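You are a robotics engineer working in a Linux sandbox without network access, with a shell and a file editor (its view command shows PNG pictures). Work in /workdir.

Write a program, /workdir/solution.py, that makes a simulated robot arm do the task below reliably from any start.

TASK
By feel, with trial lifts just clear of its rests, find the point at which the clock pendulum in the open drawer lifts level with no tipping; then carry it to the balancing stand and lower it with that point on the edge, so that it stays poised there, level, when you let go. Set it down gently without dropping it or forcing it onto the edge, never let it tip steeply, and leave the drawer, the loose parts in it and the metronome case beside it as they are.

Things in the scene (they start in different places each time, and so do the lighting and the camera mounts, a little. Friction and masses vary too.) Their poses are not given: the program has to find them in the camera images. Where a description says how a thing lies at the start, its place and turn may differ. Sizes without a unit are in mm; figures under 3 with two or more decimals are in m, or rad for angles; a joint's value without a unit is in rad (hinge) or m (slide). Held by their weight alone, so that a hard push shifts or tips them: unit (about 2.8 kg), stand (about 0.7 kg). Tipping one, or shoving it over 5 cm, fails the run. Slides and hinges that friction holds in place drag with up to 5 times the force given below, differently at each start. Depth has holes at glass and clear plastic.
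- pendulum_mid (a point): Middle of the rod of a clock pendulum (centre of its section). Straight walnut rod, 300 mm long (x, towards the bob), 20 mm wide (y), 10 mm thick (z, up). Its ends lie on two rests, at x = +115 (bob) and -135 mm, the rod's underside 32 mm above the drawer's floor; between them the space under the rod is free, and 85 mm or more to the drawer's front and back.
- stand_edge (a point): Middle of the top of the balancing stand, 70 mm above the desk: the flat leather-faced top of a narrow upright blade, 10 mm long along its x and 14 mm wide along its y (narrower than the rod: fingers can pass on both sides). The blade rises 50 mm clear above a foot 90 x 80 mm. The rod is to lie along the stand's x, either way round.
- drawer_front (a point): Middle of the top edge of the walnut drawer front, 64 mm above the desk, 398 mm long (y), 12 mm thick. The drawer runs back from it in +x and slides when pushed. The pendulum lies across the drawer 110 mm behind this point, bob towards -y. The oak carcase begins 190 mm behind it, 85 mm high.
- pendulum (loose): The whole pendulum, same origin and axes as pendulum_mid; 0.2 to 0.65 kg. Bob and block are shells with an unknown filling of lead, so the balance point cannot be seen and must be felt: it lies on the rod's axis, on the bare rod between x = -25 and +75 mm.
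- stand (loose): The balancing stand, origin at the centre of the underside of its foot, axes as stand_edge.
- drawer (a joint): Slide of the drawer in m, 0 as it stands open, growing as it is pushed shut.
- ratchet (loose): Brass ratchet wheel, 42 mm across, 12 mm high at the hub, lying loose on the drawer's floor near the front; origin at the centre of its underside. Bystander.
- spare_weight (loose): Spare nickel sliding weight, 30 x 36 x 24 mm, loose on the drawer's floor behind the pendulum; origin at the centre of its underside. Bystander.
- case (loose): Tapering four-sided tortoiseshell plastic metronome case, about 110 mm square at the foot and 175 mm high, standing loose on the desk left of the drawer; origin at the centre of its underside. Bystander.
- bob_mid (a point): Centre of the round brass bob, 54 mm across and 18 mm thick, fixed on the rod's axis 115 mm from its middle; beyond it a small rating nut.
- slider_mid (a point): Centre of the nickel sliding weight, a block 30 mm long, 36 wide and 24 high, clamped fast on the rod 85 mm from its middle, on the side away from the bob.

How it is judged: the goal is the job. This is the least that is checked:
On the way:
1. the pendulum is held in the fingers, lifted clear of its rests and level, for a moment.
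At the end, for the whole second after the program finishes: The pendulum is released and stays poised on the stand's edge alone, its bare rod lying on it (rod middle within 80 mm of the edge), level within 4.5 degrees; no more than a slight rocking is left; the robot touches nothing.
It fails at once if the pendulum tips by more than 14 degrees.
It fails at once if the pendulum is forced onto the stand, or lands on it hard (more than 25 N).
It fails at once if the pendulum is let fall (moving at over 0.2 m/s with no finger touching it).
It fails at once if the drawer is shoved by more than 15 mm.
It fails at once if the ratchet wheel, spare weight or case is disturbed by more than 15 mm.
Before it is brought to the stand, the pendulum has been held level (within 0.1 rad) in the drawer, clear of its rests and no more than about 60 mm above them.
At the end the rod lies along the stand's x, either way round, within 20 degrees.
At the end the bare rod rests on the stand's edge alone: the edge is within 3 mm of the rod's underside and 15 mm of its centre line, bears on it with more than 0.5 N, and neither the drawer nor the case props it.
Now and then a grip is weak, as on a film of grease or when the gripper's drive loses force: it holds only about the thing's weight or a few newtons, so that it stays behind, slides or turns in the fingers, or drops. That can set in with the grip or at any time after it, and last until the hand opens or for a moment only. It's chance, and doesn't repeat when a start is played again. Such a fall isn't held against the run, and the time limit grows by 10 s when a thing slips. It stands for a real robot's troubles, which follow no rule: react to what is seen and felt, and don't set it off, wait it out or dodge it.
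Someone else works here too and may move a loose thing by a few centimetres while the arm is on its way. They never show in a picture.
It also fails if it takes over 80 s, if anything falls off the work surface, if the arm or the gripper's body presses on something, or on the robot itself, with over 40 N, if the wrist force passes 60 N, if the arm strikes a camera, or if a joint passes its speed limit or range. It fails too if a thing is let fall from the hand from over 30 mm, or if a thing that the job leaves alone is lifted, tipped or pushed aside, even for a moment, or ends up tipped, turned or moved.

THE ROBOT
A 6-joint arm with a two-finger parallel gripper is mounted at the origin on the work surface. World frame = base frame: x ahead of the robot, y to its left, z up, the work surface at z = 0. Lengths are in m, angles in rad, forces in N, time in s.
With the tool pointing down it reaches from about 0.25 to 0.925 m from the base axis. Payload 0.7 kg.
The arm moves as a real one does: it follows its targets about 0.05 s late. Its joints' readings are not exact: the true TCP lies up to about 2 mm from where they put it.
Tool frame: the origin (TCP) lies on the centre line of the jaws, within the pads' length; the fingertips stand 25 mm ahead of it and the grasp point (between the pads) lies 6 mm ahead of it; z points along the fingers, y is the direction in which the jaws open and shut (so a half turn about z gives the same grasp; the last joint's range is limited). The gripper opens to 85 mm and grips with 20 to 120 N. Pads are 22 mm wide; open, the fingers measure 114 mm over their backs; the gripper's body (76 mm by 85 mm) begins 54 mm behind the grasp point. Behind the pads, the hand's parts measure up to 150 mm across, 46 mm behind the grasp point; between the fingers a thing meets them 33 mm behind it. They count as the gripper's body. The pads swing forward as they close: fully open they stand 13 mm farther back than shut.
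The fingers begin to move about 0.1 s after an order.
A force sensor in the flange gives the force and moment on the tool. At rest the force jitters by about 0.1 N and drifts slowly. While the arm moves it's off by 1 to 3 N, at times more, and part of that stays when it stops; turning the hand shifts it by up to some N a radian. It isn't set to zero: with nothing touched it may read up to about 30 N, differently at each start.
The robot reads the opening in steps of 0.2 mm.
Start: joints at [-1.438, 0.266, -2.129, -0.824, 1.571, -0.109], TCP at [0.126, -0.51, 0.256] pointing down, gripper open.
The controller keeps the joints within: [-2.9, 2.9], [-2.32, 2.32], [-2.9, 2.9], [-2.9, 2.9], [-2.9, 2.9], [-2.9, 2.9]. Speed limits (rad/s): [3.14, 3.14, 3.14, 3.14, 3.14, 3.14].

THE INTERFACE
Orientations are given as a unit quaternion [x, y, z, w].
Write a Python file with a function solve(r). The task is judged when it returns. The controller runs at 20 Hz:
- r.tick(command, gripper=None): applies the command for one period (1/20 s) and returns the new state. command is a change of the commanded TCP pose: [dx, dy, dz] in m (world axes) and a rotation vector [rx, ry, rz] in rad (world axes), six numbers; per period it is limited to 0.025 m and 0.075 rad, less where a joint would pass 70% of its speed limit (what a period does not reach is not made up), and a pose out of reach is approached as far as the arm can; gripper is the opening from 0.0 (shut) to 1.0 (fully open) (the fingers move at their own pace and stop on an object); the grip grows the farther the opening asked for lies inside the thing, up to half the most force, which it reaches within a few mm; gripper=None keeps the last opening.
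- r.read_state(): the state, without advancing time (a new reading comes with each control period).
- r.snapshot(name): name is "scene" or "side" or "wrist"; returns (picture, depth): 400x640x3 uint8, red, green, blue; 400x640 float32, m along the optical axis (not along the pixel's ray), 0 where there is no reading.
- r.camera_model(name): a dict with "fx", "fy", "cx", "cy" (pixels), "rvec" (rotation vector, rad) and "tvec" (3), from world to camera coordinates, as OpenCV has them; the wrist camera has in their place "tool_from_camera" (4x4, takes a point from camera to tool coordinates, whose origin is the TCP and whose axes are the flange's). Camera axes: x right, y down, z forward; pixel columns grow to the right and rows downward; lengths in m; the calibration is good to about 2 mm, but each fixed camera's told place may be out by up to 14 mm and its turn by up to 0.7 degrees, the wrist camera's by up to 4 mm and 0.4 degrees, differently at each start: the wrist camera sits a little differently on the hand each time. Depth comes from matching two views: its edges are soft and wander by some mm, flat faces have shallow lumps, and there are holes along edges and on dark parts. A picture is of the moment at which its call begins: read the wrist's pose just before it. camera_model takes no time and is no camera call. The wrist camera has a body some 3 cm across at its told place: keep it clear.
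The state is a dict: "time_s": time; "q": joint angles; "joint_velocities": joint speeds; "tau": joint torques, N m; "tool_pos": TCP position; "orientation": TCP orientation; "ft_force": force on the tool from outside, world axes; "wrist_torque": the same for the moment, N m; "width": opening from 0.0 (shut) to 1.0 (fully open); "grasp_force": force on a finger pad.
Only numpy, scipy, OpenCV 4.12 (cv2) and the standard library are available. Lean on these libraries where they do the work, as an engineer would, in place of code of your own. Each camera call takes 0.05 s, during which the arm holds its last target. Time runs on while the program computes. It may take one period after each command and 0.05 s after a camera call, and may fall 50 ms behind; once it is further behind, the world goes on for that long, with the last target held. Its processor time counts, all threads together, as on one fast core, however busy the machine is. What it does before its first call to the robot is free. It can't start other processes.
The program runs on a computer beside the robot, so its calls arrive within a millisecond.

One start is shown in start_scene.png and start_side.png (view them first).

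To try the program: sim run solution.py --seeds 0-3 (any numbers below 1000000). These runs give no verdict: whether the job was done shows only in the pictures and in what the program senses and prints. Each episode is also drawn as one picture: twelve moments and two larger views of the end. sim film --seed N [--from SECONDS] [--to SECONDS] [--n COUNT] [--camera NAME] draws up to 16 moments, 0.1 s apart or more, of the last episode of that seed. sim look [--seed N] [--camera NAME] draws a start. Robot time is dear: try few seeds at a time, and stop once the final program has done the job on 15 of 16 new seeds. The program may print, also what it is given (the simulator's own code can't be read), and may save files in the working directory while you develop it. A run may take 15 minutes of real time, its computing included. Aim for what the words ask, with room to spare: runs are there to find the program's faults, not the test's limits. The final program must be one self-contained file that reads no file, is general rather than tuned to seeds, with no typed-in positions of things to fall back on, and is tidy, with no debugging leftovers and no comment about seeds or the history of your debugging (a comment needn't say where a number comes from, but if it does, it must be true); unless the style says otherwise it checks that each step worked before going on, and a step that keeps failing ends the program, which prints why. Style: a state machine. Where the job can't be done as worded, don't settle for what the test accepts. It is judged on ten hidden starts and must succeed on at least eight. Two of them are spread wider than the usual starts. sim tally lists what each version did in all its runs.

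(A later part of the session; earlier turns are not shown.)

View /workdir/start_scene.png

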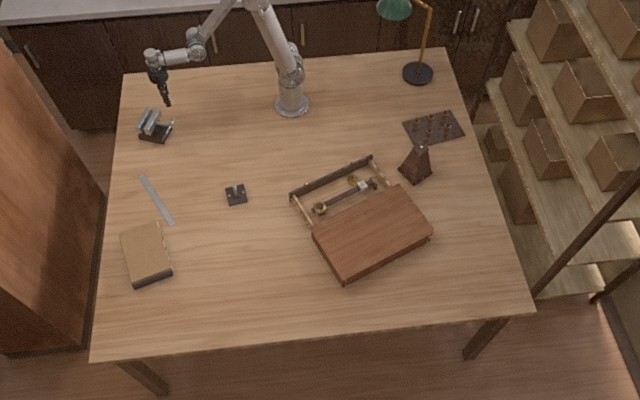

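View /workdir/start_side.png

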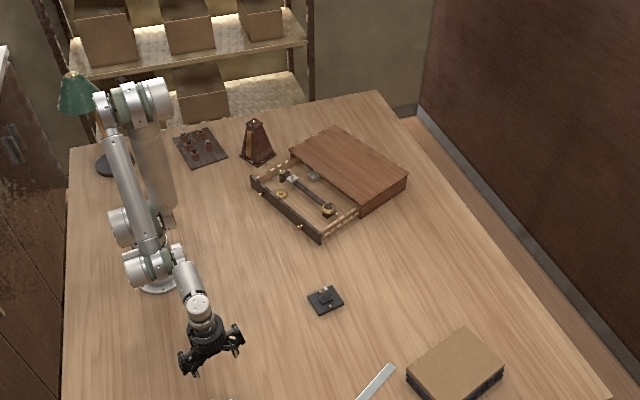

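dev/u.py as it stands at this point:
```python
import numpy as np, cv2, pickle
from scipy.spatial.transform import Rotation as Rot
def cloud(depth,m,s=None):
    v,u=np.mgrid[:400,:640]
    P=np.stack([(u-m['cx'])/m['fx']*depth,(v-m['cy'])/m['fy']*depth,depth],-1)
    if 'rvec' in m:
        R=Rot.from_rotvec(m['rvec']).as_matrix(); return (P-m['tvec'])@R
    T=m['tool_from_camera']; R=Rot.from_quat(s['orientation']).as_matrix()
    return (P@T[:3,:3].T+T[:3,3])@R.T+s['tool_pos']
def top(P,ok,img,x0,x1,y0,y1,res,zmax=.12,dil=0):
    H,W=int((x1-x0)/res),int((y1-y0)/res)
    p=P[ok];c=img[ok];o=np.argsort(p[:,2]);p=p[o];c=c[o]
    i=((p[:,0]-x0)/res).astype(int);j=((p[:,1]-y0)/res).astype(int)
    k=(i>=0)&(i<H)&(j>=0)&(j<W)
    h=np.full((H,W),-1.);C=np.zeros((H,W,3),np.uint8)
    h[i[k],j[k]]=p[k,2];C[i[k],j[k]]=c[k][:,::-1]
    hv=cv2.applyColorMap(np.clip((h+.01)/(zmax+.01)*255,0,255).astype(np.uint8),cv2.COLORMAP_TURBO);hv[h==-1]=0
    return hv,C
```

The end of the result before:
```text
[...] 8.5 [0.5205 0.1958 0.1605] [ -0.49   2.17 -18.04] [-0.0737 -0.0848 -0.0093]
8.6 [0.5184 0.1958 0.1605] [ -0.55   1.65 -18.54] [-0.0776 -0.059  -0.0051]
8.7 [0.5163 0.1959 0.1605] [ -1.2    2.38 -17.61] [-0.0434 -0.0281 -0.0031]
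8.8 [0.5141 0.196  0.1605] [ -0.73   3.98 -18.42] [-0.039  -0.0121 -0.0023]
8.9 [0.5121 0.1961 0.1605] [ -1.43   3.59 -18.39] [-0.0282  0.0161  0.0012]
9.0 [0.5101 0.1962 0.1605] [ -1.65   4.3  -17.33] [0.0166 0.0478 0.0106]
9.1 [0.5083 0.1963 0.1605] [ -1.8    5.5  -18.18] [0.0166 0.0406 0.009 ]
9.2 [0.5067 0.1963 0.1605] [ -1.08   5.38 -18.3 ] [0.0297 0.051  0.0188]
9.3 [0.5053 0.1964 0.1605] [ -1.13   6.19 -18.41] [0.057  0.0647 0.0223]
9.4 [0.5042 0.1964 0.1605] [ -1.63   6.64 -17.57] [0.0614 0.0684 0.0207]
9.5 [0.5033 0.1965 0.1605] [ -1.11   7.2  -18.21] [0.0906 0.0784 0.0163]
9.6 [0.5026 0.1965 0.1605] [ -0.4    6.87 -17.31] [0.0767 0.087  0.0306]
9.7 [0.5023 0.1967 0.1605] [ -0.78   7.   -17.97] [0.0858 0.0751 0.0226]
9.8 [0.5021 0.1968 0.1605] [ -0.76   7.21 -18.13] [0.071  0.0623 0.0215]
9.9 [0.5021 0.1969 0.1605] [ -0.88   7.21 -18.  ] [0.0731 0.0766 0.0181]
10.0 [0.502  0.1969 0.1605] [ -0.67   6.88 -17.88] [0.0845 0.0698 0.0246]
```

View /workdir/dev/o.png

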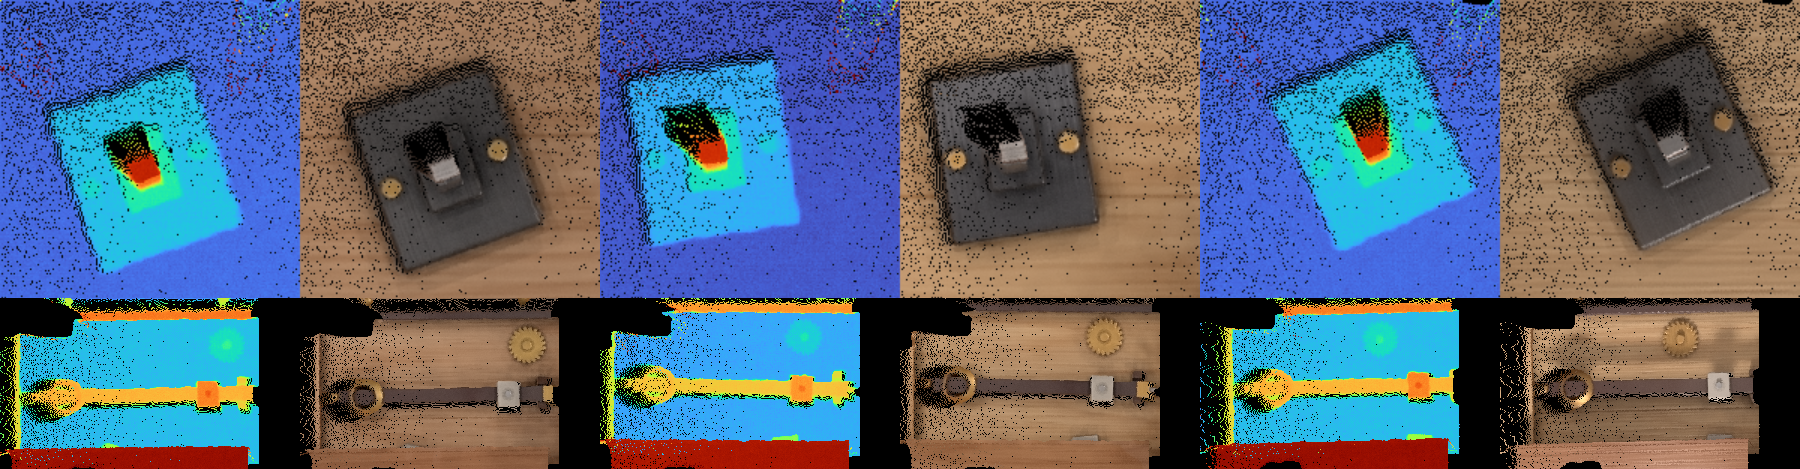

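```bash
cd /workdir/dev; (sed '/^if __name__/,$d' co.py; cat <<'E'
import pickle,os
def down(yaw): return Rot.from_euler('z',yaw)*Rot.from_euler('x',np.pi)
def wc(depth,m,s):
    v,u=np.mgrid[:400,:640]
    P=np.stack([(u-m['cx'])/m['fx']*depth,(v-m['cy'])/m['fy']*depth,depth],-1)
    T=m['tool_from_camera']; R=Rot.from_quat(s['orientation']).as_matrix()
    return ((P@T[:3,:3].T+T[:3,3])@R.T+s['tool_pos'])[depth>0]
def solve(r):
    s=r.read_state()
    im,dp=r.snapshot('side');mid,an,_,out=coarse(im,dp,r.camera_model('side'))
    C=dict(p=s['tool_pos'].copy(),R=Rot.from_quat(s['orientation']),tag='');log=[];shots=[]
    def tick(p,R,g=None):
        s=r.tick(np.r_[p-C['p'],(R*C['R'].inv()).as_rotvec()],g);C['p']=p;C['R']=R;s['cmd']=p;s['tag']=C['tag'];log.append(s);return s
    def move(p,yaw,v=.3,w=1.1,g=None):
        C['tag']='move'
        p=np.array(p,float);p0=C['p'];y0=C.get('yaw');
        if y0 is None: x=C['R'].as_matrix()[:,0];y0=np.arctan2(x[1],x[0])
        n=int(max(np.linalg.norm(p-p0)/v*1.57,abs(yaw-y0)/w*1.57,.4)*20)
        for i in range(1,n+1):
            a=.5-.5*np.cos(np.pi*i/n);tick(p0+a*(p-p0),down(y0+a*(yaw-y0)),g)
        C['yaw']=yaw
    def hold(n,g=None,tag=''):
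        C['tag']=tag
        for i in range(n): tick(C['p'],C['R'],g)
    def shot(tag,n=6):
        hold(n);s=r.read_state();shots.append((tag,s,r.snapshot('wrist')));return wc(shots[-1][2][1],r.camera_model('wrist'),s)
    yaw=an+np.pi/2
    move([*mid,.24],yaw);p=shot('p24')
    ex=np.array([np.cos(yaw),np.sin(yaw)]);ey=np.array([-ex[1],ex[0]])
    a=(p[:,:2]-mid)@ex;b=(p[:,:2]-mid)@ey
    k=(abs(a)<.05)&(abs(b)<.045)&(abs(p[:,2]-.056)<.006);c=np.polyfit(a[k],b[k],1);zt=np.median(p[k,2])
    k=(abs(a-.085)<.04)&(abs(b)<.045)&(abs(p[:,2]-zt-.007)<.003);a0=np.median(a[k])-.085
    mid=mid+a0*ex+np.polyval(c,a0)*ey;yaw+=c[0];ex=np.array([np.cos(yaw),np.sin(yaw)]);print(mid,yaw,zt)
    x=.025
    for it in range(5):
        g=np.r_[mid-ex*x,.057]
        if it==0: move(g+[0,0,.03],yaw,g=.5)
        move(g,yaw,.05)
        hold(8);hold(50,tag='base');b=log[-50:]
        hold(16,0.,'close');shot('g',0)
        move(g+[0,0,.008],yaw,.015)
        hold(8);hold(50,tag='up');u=log[-50:];shot('up',0)
        move(g,yaw,.015);hold(14,.5,'open')
        F=np.mean([s['ft_force'] for s in u],0)-np.mean([s['ft_force'] for s in b],0)
        T=np.mean([s['wrist_torque'] for s in u],0)-np.mean([s['wrist_torque'] for s in b],0)
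        d=(T[:2]@[-ex[1],ex[0]])/-F[2]
        print(round(x,4),F.round(2),T.round(4),'cm',round(x-d,4),u[-1]['grasp_force'],u[-1]['width'])
        if it<2:x=float(np.clip(x-d,-.025,.075))
    hold(8);hold(50,tag='base')
    i=0
    while os.path.exists(f'/workdir/dev/l{i}.pkl'): i+=1
    pickle.dump((shots,log,r.camera_model('wrist'),mid,yaw),open(f'/workdir/dev/l{i}.pkl','wb'))
E
) > c2.py; cd ..; sim run dev/c2.py --seeds 0-2
```

```text
seed 0: ran (57.15 s)
  peaks (forces smoothed over 0.04 s; joint_speed as a share of its limit): {'wrist_N': 5.81, 'joint_speed': 0.27}
  printed:
    [0.54783558 0.19246567] 1.5752573108245782 0.05716309967103628
    0.025 [-0.2  -0.03 -5.03] [ 0.0498 -0.0011  0.0006] cm 0.0349 59.626808166503906 0.21996487119437938
    0.0349 [ 0.02 -0.15 -4.47] [ 0.0032 -0.0066 -0.0002] cm 0.0356 59.797829389572144 0.21996487119437938
    0.0356 [ 0.04  0.24 -5.07] [ 0.0109 -0.0111 -0.0002] cm 0.0378 59.54578757286072 0.21996487119437938
    0.0356 [-0.16  0.54 -4.58] [ 0.0243 -0.0034 -0.0033] cm 0.0409 59.716166853904724 0.21996487119437938
    0.0356 [-0.08  0.13 -4.71] [ 0.0108 -0.0023 -0.0001] cm 0.0379 58.64951848983765 0.21996487119437938
seed 1: ran (57.45 s)
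  peaks (forces smoothed over 0.04 s; joint_speed as a share of its limit): {'wrist_N': 7.57, 'joint_speed': 0.26}
  printed:
    [0.54665358 0.24100043] 1.9044796913543307 0.05705262155760328
    0.025 [-0.16 -0.45 -6.15] [0.0064 0.0036 0.0042] cm 0.0262 58.66895377635956 0.21996487119437938
    0.0262 [ 0.35 -0.43 -5.82] [ 0.0524  0.0144 -0.0052] cm 0.0355 58.91754984855652 0.21996487119437938
    0.0355 [ 0.3  -0.97 -2.56] [-0.1246 -0.056  -0.0168] cm -0.0176 30.799999237060547 0.22514051522248243
    0.0355 [-0.07  0.41 -5.84] [0.0034 0.0018 0.0013] cm 0.0361 58.747040033340454 0.21996487119437938
    0.0355 [ 0.04 -0.19 -5.68] [ 0.0063  0.0008 -0.0023] cm 0.0366 59.4538414478302 0.21996487119437938
seed 2: ran (56.8 s)
  peaks (forces smoothed over 0.04 s; joint_speed as a share of its limit): {'wrist_N': 9.77, 'joint_speed': 0.32}
  printed:
    [0.53089516 0.08513235] 1.076772427564392 0.05432901583946252
    0.025 [ 0.14 -0.32 -5.17] [-0.0724  0.0541 -0.0012] cm 0.0077 59.387192130088806 0.21996487119437938
    0.0077 [ 0.08  0.21 -5.37] [-0.0096  0.0245  0.0019] cm 0.004 62.419363260269165 0.21996487119437938
    0.004 [-0.2   0.34 -4.31] [-0.0074 -0.0011  0.0032] cm 0.0026 58.62080454826355 0.21996487119437938
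    0.004 [-0.    0.15 -4.83] [-0.001   0.0084  0.0019] cm 0.003 58.708582520484924 0.21996487119437938
    0.004 [-0.05  0.11 -5.34] [ 0.0037  0.0143 -0.0005] cm 0.0033 58.77655327320099 0.21996487119437938
seed 0 drawn, picture: /workdir/pics/film_14_0.png
seed 1 drawn, picture: /workdir/pics/film_14_1.png
seed 2 drawn, picture: /workdir/pics/film_14_2.png
3 run
```

```bash
cd /workdir/dev; cat >> u.py <<'E'
def plot(series,W=1800,h=170,fn='o.png',t=None):
    out=[]
    for name,ys,*lim in series:
        ys=np.asarray(ys,float);ys=ys.reshape(len(ys),-1);im=np.full((h,W,3),255,np.uint8)
        lo,hi=lim[0] if lim else (np.nanmin(ys),np.nanmax(ys)+1e-9)
        tt=np.arange(len(ys)) if t is None else np.asarray(t)
        X=(tt-tt[0])/(tt[-1]-tt[0])*(W-1)
        for g in range(1,4): cv2.line(im,(0,h*g//4),(W,h*g//4),(220,220,220))
        for j in range(ys.shape[1]):
            cv2.polylines(im,[np.c_[X,np.clip((hi-ys[:,j])/(hi-lo),0,1)*(h-1)].astype(np.int32)],False,[(200,0,0),(0,0,220),(0,150,0)][j%3],1,cv2.LINE_AA)
        cv2.putText(im,f'{name} [{lo:.4g},{hi:.4g}] t {tt[0]:.1f}-{tt[-1]:.1f}',(5,14),0,.5,(0,0,0));im[-1]=0;out.append(im)
    cv2.imwrite(fn,np.vstack(out))
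E
cat > v4.py <<'E'
from u import *
import sys
S=[]
for i in range(3):
    shots,log,m,mid,yaw=pickle.load(open(f'l{i}.pkl','rb'));log=[s for s in log if s['time_s']>7]
    G=lambda k:np.array([s[k] for s in log])
    ex=np.array([np.cos(yaw),np.sin(yaw),0]);ey=np.cross([0,0,1],ex)
    T=G('wrist_torque');F=G('ft_force');T=T-np.median(T[-50:],0);F=F-np.median(F[-50:],0)
    S+=[('T about y,x',np.c_[T@ey,T@ex],(-.08,.08)),('F along, z',np.c_[F@ex,F[:,2]],(-8,4)),('grasp',G('grasp_force'))]
    print(mid,T[-50:].std(0),F[-50:].std(0),G('tau')[-50:].std(0))
    for s in shots[1:]: print(s[0],s[1]['tau'].round(3),s[1]['tool_pos'].round(4))
plot(S)
E
python3 v4.py
```

View /workdir/dev/o.png

```text
[0.54783558 0.19246567] [0.00559115 0.00605466 0.00586052] [0.12055789 0.12590499 0.13699456] [0.02796188 0.22595358 0.06518896 0.01214238 0.01826596 0.01523286]
g [ -6.292 -26.542   1.101  -2.968  -0.109  -0.444] [0.5479 0.1672 0.0573]
up [ -5.761 -34.591   2.853  -2.13   -0.522  -0.333] [0.5479 0.1671 0.0655]
g [  0.858 -33.651   0.612  -2.883   0.196  -0.508] [0.5482 0.1569 0.0577]
up [  6.744 -32.773   8.686  -2.106   0.475  -0.516] [0.5477 0.1574 0.0655]
g [ -6.728 -20.885   0.47   -1.371  -0.092  -0.502] [0.548  0.1566 0.0574]
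up [ -6.017 -37.253  10.224  -2.987  -0.492  -0.467] [0.5478 0.1565 0.0653]
g [ -5.367 -15.93    2.627  -3.167  -0.077  -0.374] [0.5491 0.1567 0.0583]
up [ -4.65  -36.617   1.7    -2.371   0.459  -0.299] [0.5479 0.1565 0.0657]
g [ -3.999 -15.287   7.832  -1.471   0.147  -0.278] [0.5478 0.1565 0.0574]
up [ -3.361 -36.668   4.72   -3.196  -0.233  -0.208] [0.5481 0.1566 0.0655]
[0.53089516 0.08513235] [0.0057549  0.00561364 0.00541501] [0.11382739 0.13650865 0.10605161] [0.06821562 0.01575853 0.0260187  0.02136493 0.01715753 0.01275243]
g [ -6.231 -26.137  -0.306  -3.049   0.08   -0.203] [0.5189 0.0629 0.0572]
up [ -5.671 -30.137   6.417  -2.232  -0.4     0.515] [0.5187 0.0628 0.0655]
g [  6.543 -16.267   4.991  -1.547  -0.185   0.406] [0.5274 0.0784 0.0576]
up [ -3.608 -35.164   0.767  -3.232   0.519   0.2  ] [0.5271 0.0784 0.0657]
g [  6.592 -14.723   7.657  -1.477  -0.273   0.529] [0.5293 0.0814 0.0576]
up [  4.862 -35.288   0.684  -3.18    0.264   0.522] [0.5291 0.0814 0.0658]
g [  3.131 -14.133   1.134  -1.474   0.446   0.554] [0.529  0.0815 0.0574]
up [  1.455 -35.279   0.708  -3.245  -0.267   0.551] [0.5291 0.0815 0.0657]
g [ -0.261 -13.428   1.099  -1.487  -0.48    0.539] [0.5291 0.0814 0.0577]
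up [ -1.965 -35.292   0.619  -3.393  -0.288   0.547] [0.5291 0.0814 0.0657]
[0.54665358 0.24100043] [0.00636786 0.00652123 0.00618945] [0.12883489 0.12269775 0.14481252] [0.03960544 0.01415656 0.01287007 0.01136183 0.01667561 0.01660899]
g [ -6.237 -26.682   1.407  -2.846   0.046  -0.455] [0.555  0.2171 0.0574]
up [ -5.596 -37.076   9.799  -2.405  -0.37   -0.398] [0.5545 0.217  0.0653]
g [ -6.732 -16.886   1.158  -1.502  -0.072  -0.513] [0.5552 0.216  0.0575]
up [ -6.678 -38.536   6.526  -4.501   0.345   0.378] [0.555  0.2159 0.0653]
g [  2.491 -22.174   1.837  -1.518   0.141  -0.499] [0.5588 0.2069 0.0575]
up [  7.207 -37.345   5.68   -2.994  -0.129  -0.539] [0.558  0.2072 0.0653]
g [  6.389 -16.278   9.176  -1.474  -0.499  -0.551] [0.5584 0.2073 0.0571]
up [ 5.640e+00 -3.853e+01  2.644e+00 -3.802e+00 -3.800e-02 -5.780e-01] [0.5583 0.2072 0.0657]
g [  4.863 -17.252   2.747  -1.469   0.476  -0.588] [0.5584 0.2072 0.0577]
up [  4.122 -38.535   2.317  -4.361   0.265   0.279] [0.5582 0.2072 0.0654]
```

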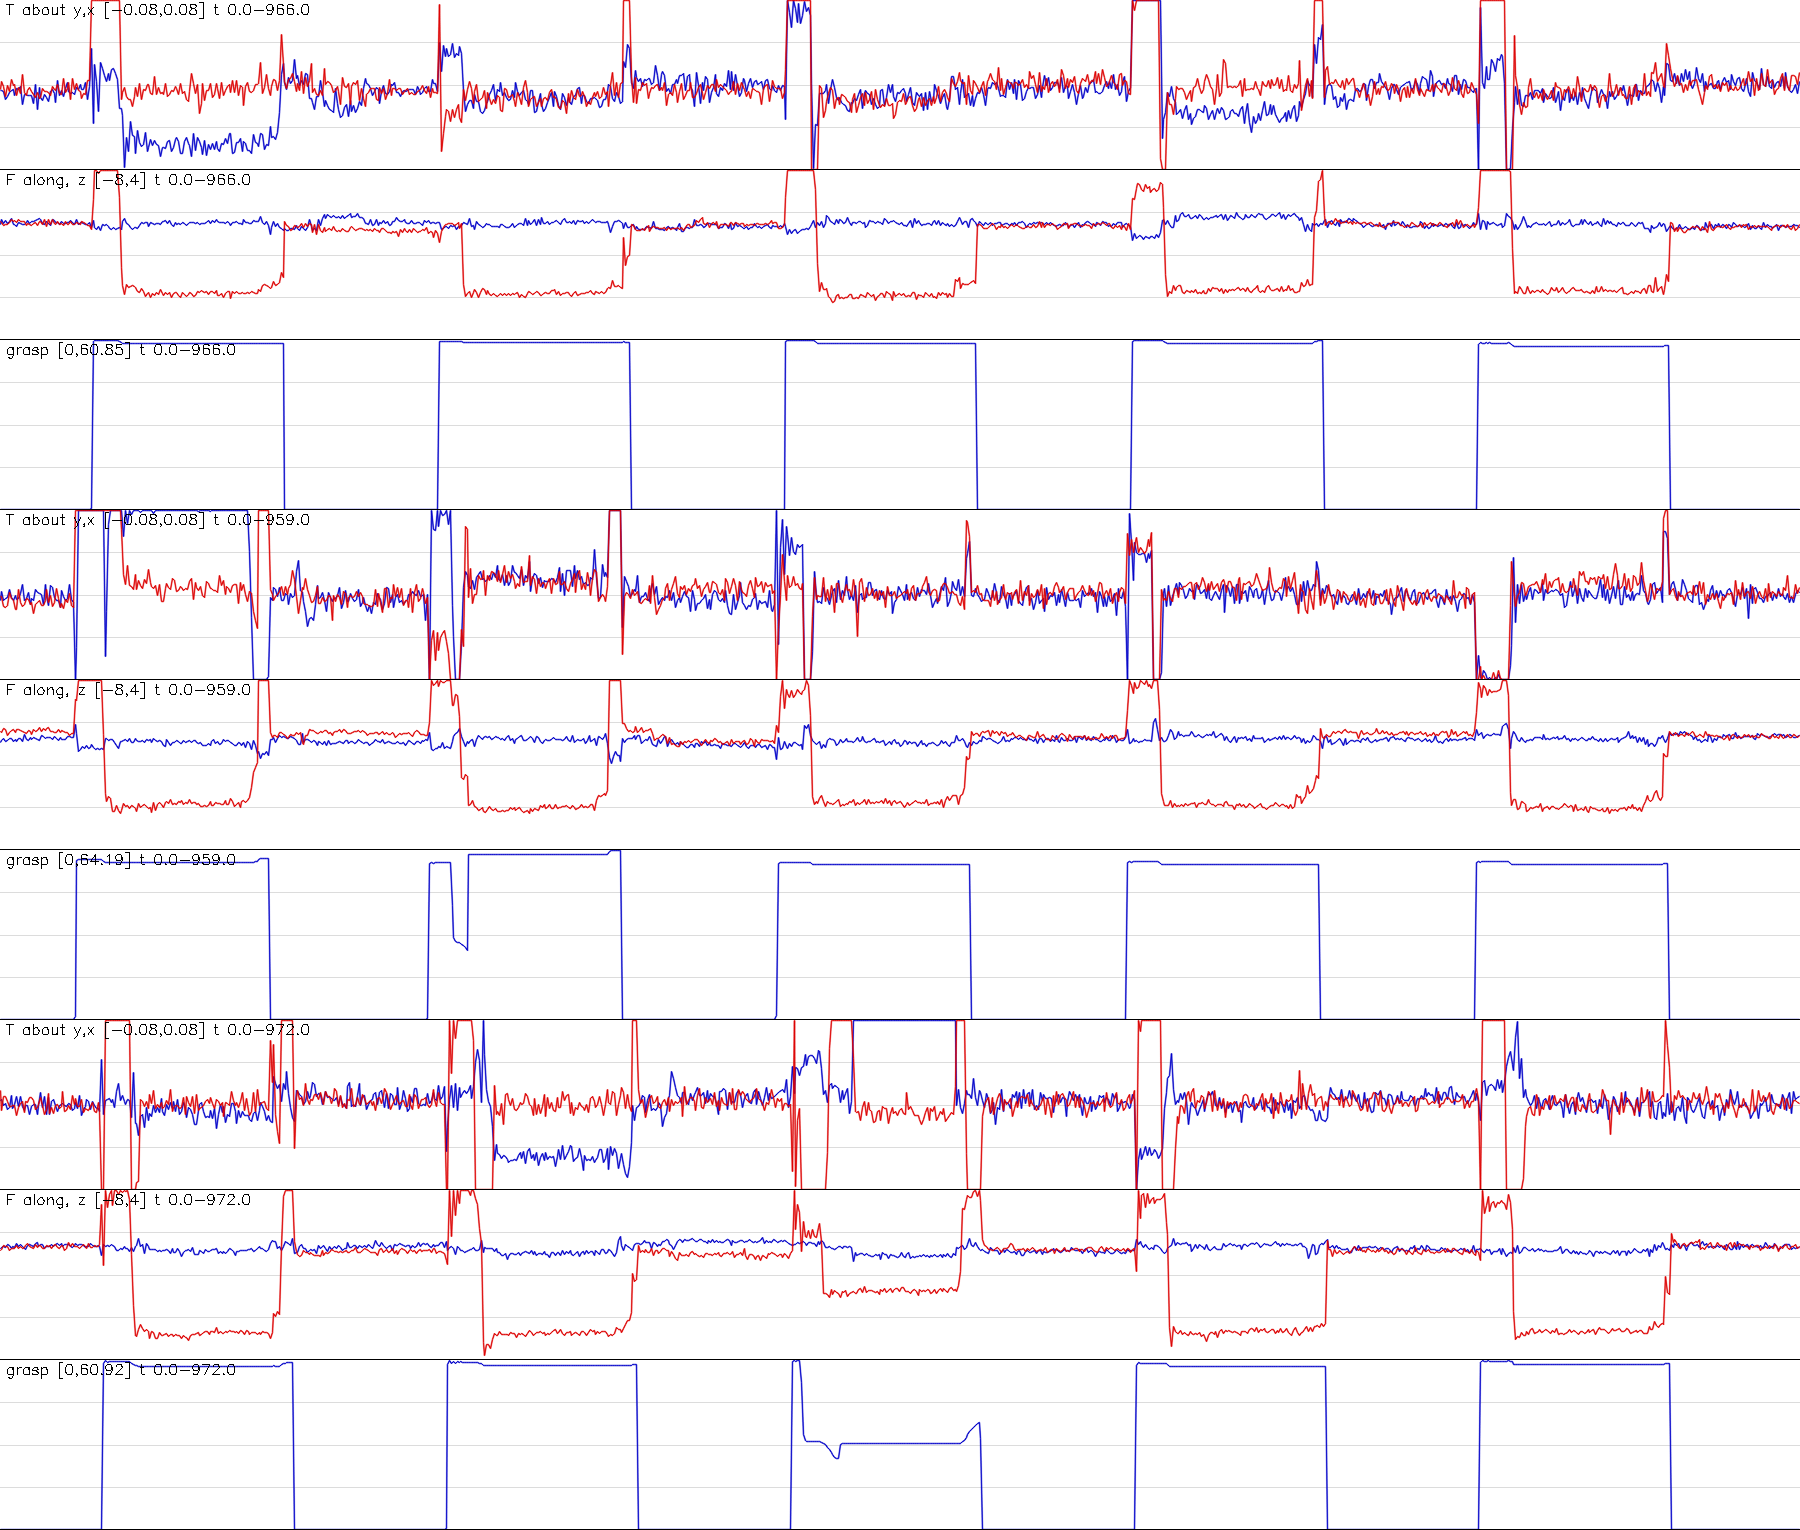

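```bash
cd /workdir/dev; (sed '/^    yaw=an+np.pi/,$d' c2.py; cat <<'E'
    yaw=an+np.pi/2
    g=np.r_[mid,.13];move(g,yaw);hold(160,tag='long')
    for v,dz in((.015,.008),(.004,.003),(.05,.008)):
      for it in range(4):
        move(g+[0,0,dz],yaw,v);hold(4);hold(30,tag='up')
        move(g,yaw,v);hold(4);hold(30,tag='base')
    i=0
    while os.path.exists(f'/workdir/dev/n{i}.pkl'): i+=1
    pickle.dump((shots,log,r.camera_model('wrist'),mid,yaw),open(f'/workdir/dev/n{i}.pkl','wb'))
E
) > c3.py; cd ..; sim run dev/c3.py --seeds 3-4; cd dev
cat > v5.py <<'E'
from u import *
from scipy.ndimage import uniform_filter1d as uf
S=[]
for i in range(2):
    shots,log,m,mid,yaw=pickle.load(open(f'n{i}.pkl','rb'));log=[s for s in log if s['time_s']>5]
    G=lambda k:np.array([s[k] for s in log])
    T=G('wrist_torque');F=G('ft_force');T=T-np.median(T,0);F=F-np.median(F,0)
    S+=[('T',uf(T,9,0),(-.02,.02)),('F',uf(F,9,0),(-.8,.8)),('z',G('tool_pos')[:,2])]
plot(S,h=220)
shots,log,m,mid,yaw=pickle.load(open(f'l2.pkl','rb'))
cv2.imwrite('o2.png',np.vstack([np.hstack([shots[i][2][0] for i in k]) for k in((1,2,3),(4,5,6))])[...,::-1])
E
python3 v5.py
```

View /workdir/dev/o.png

View /workdir/dev/o2.png

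```text
seed 3: ran (73.35 s)
  peaks (forces smoothed over 0.04 s; joint_speed as a share of its limit): {'wrist_N': 0.53, 'joint_speed': 0.22}; upsets: ['stand was moved 25 mm at 2.0 s']
seed 4: ran (73.07 s, 0.07 s of it while the program computed)
  peaks (forces smoothed over 0.04 s; joint_speed as a share of its limit): {'wrist_N': 0.55, 'joint_speed': 0.23}
seed 3 drawn, picture: /workdir/pics/film_16_3.png
seed 4 drawn, picture: /workdir/pics/film_16_4.png
2 run
```

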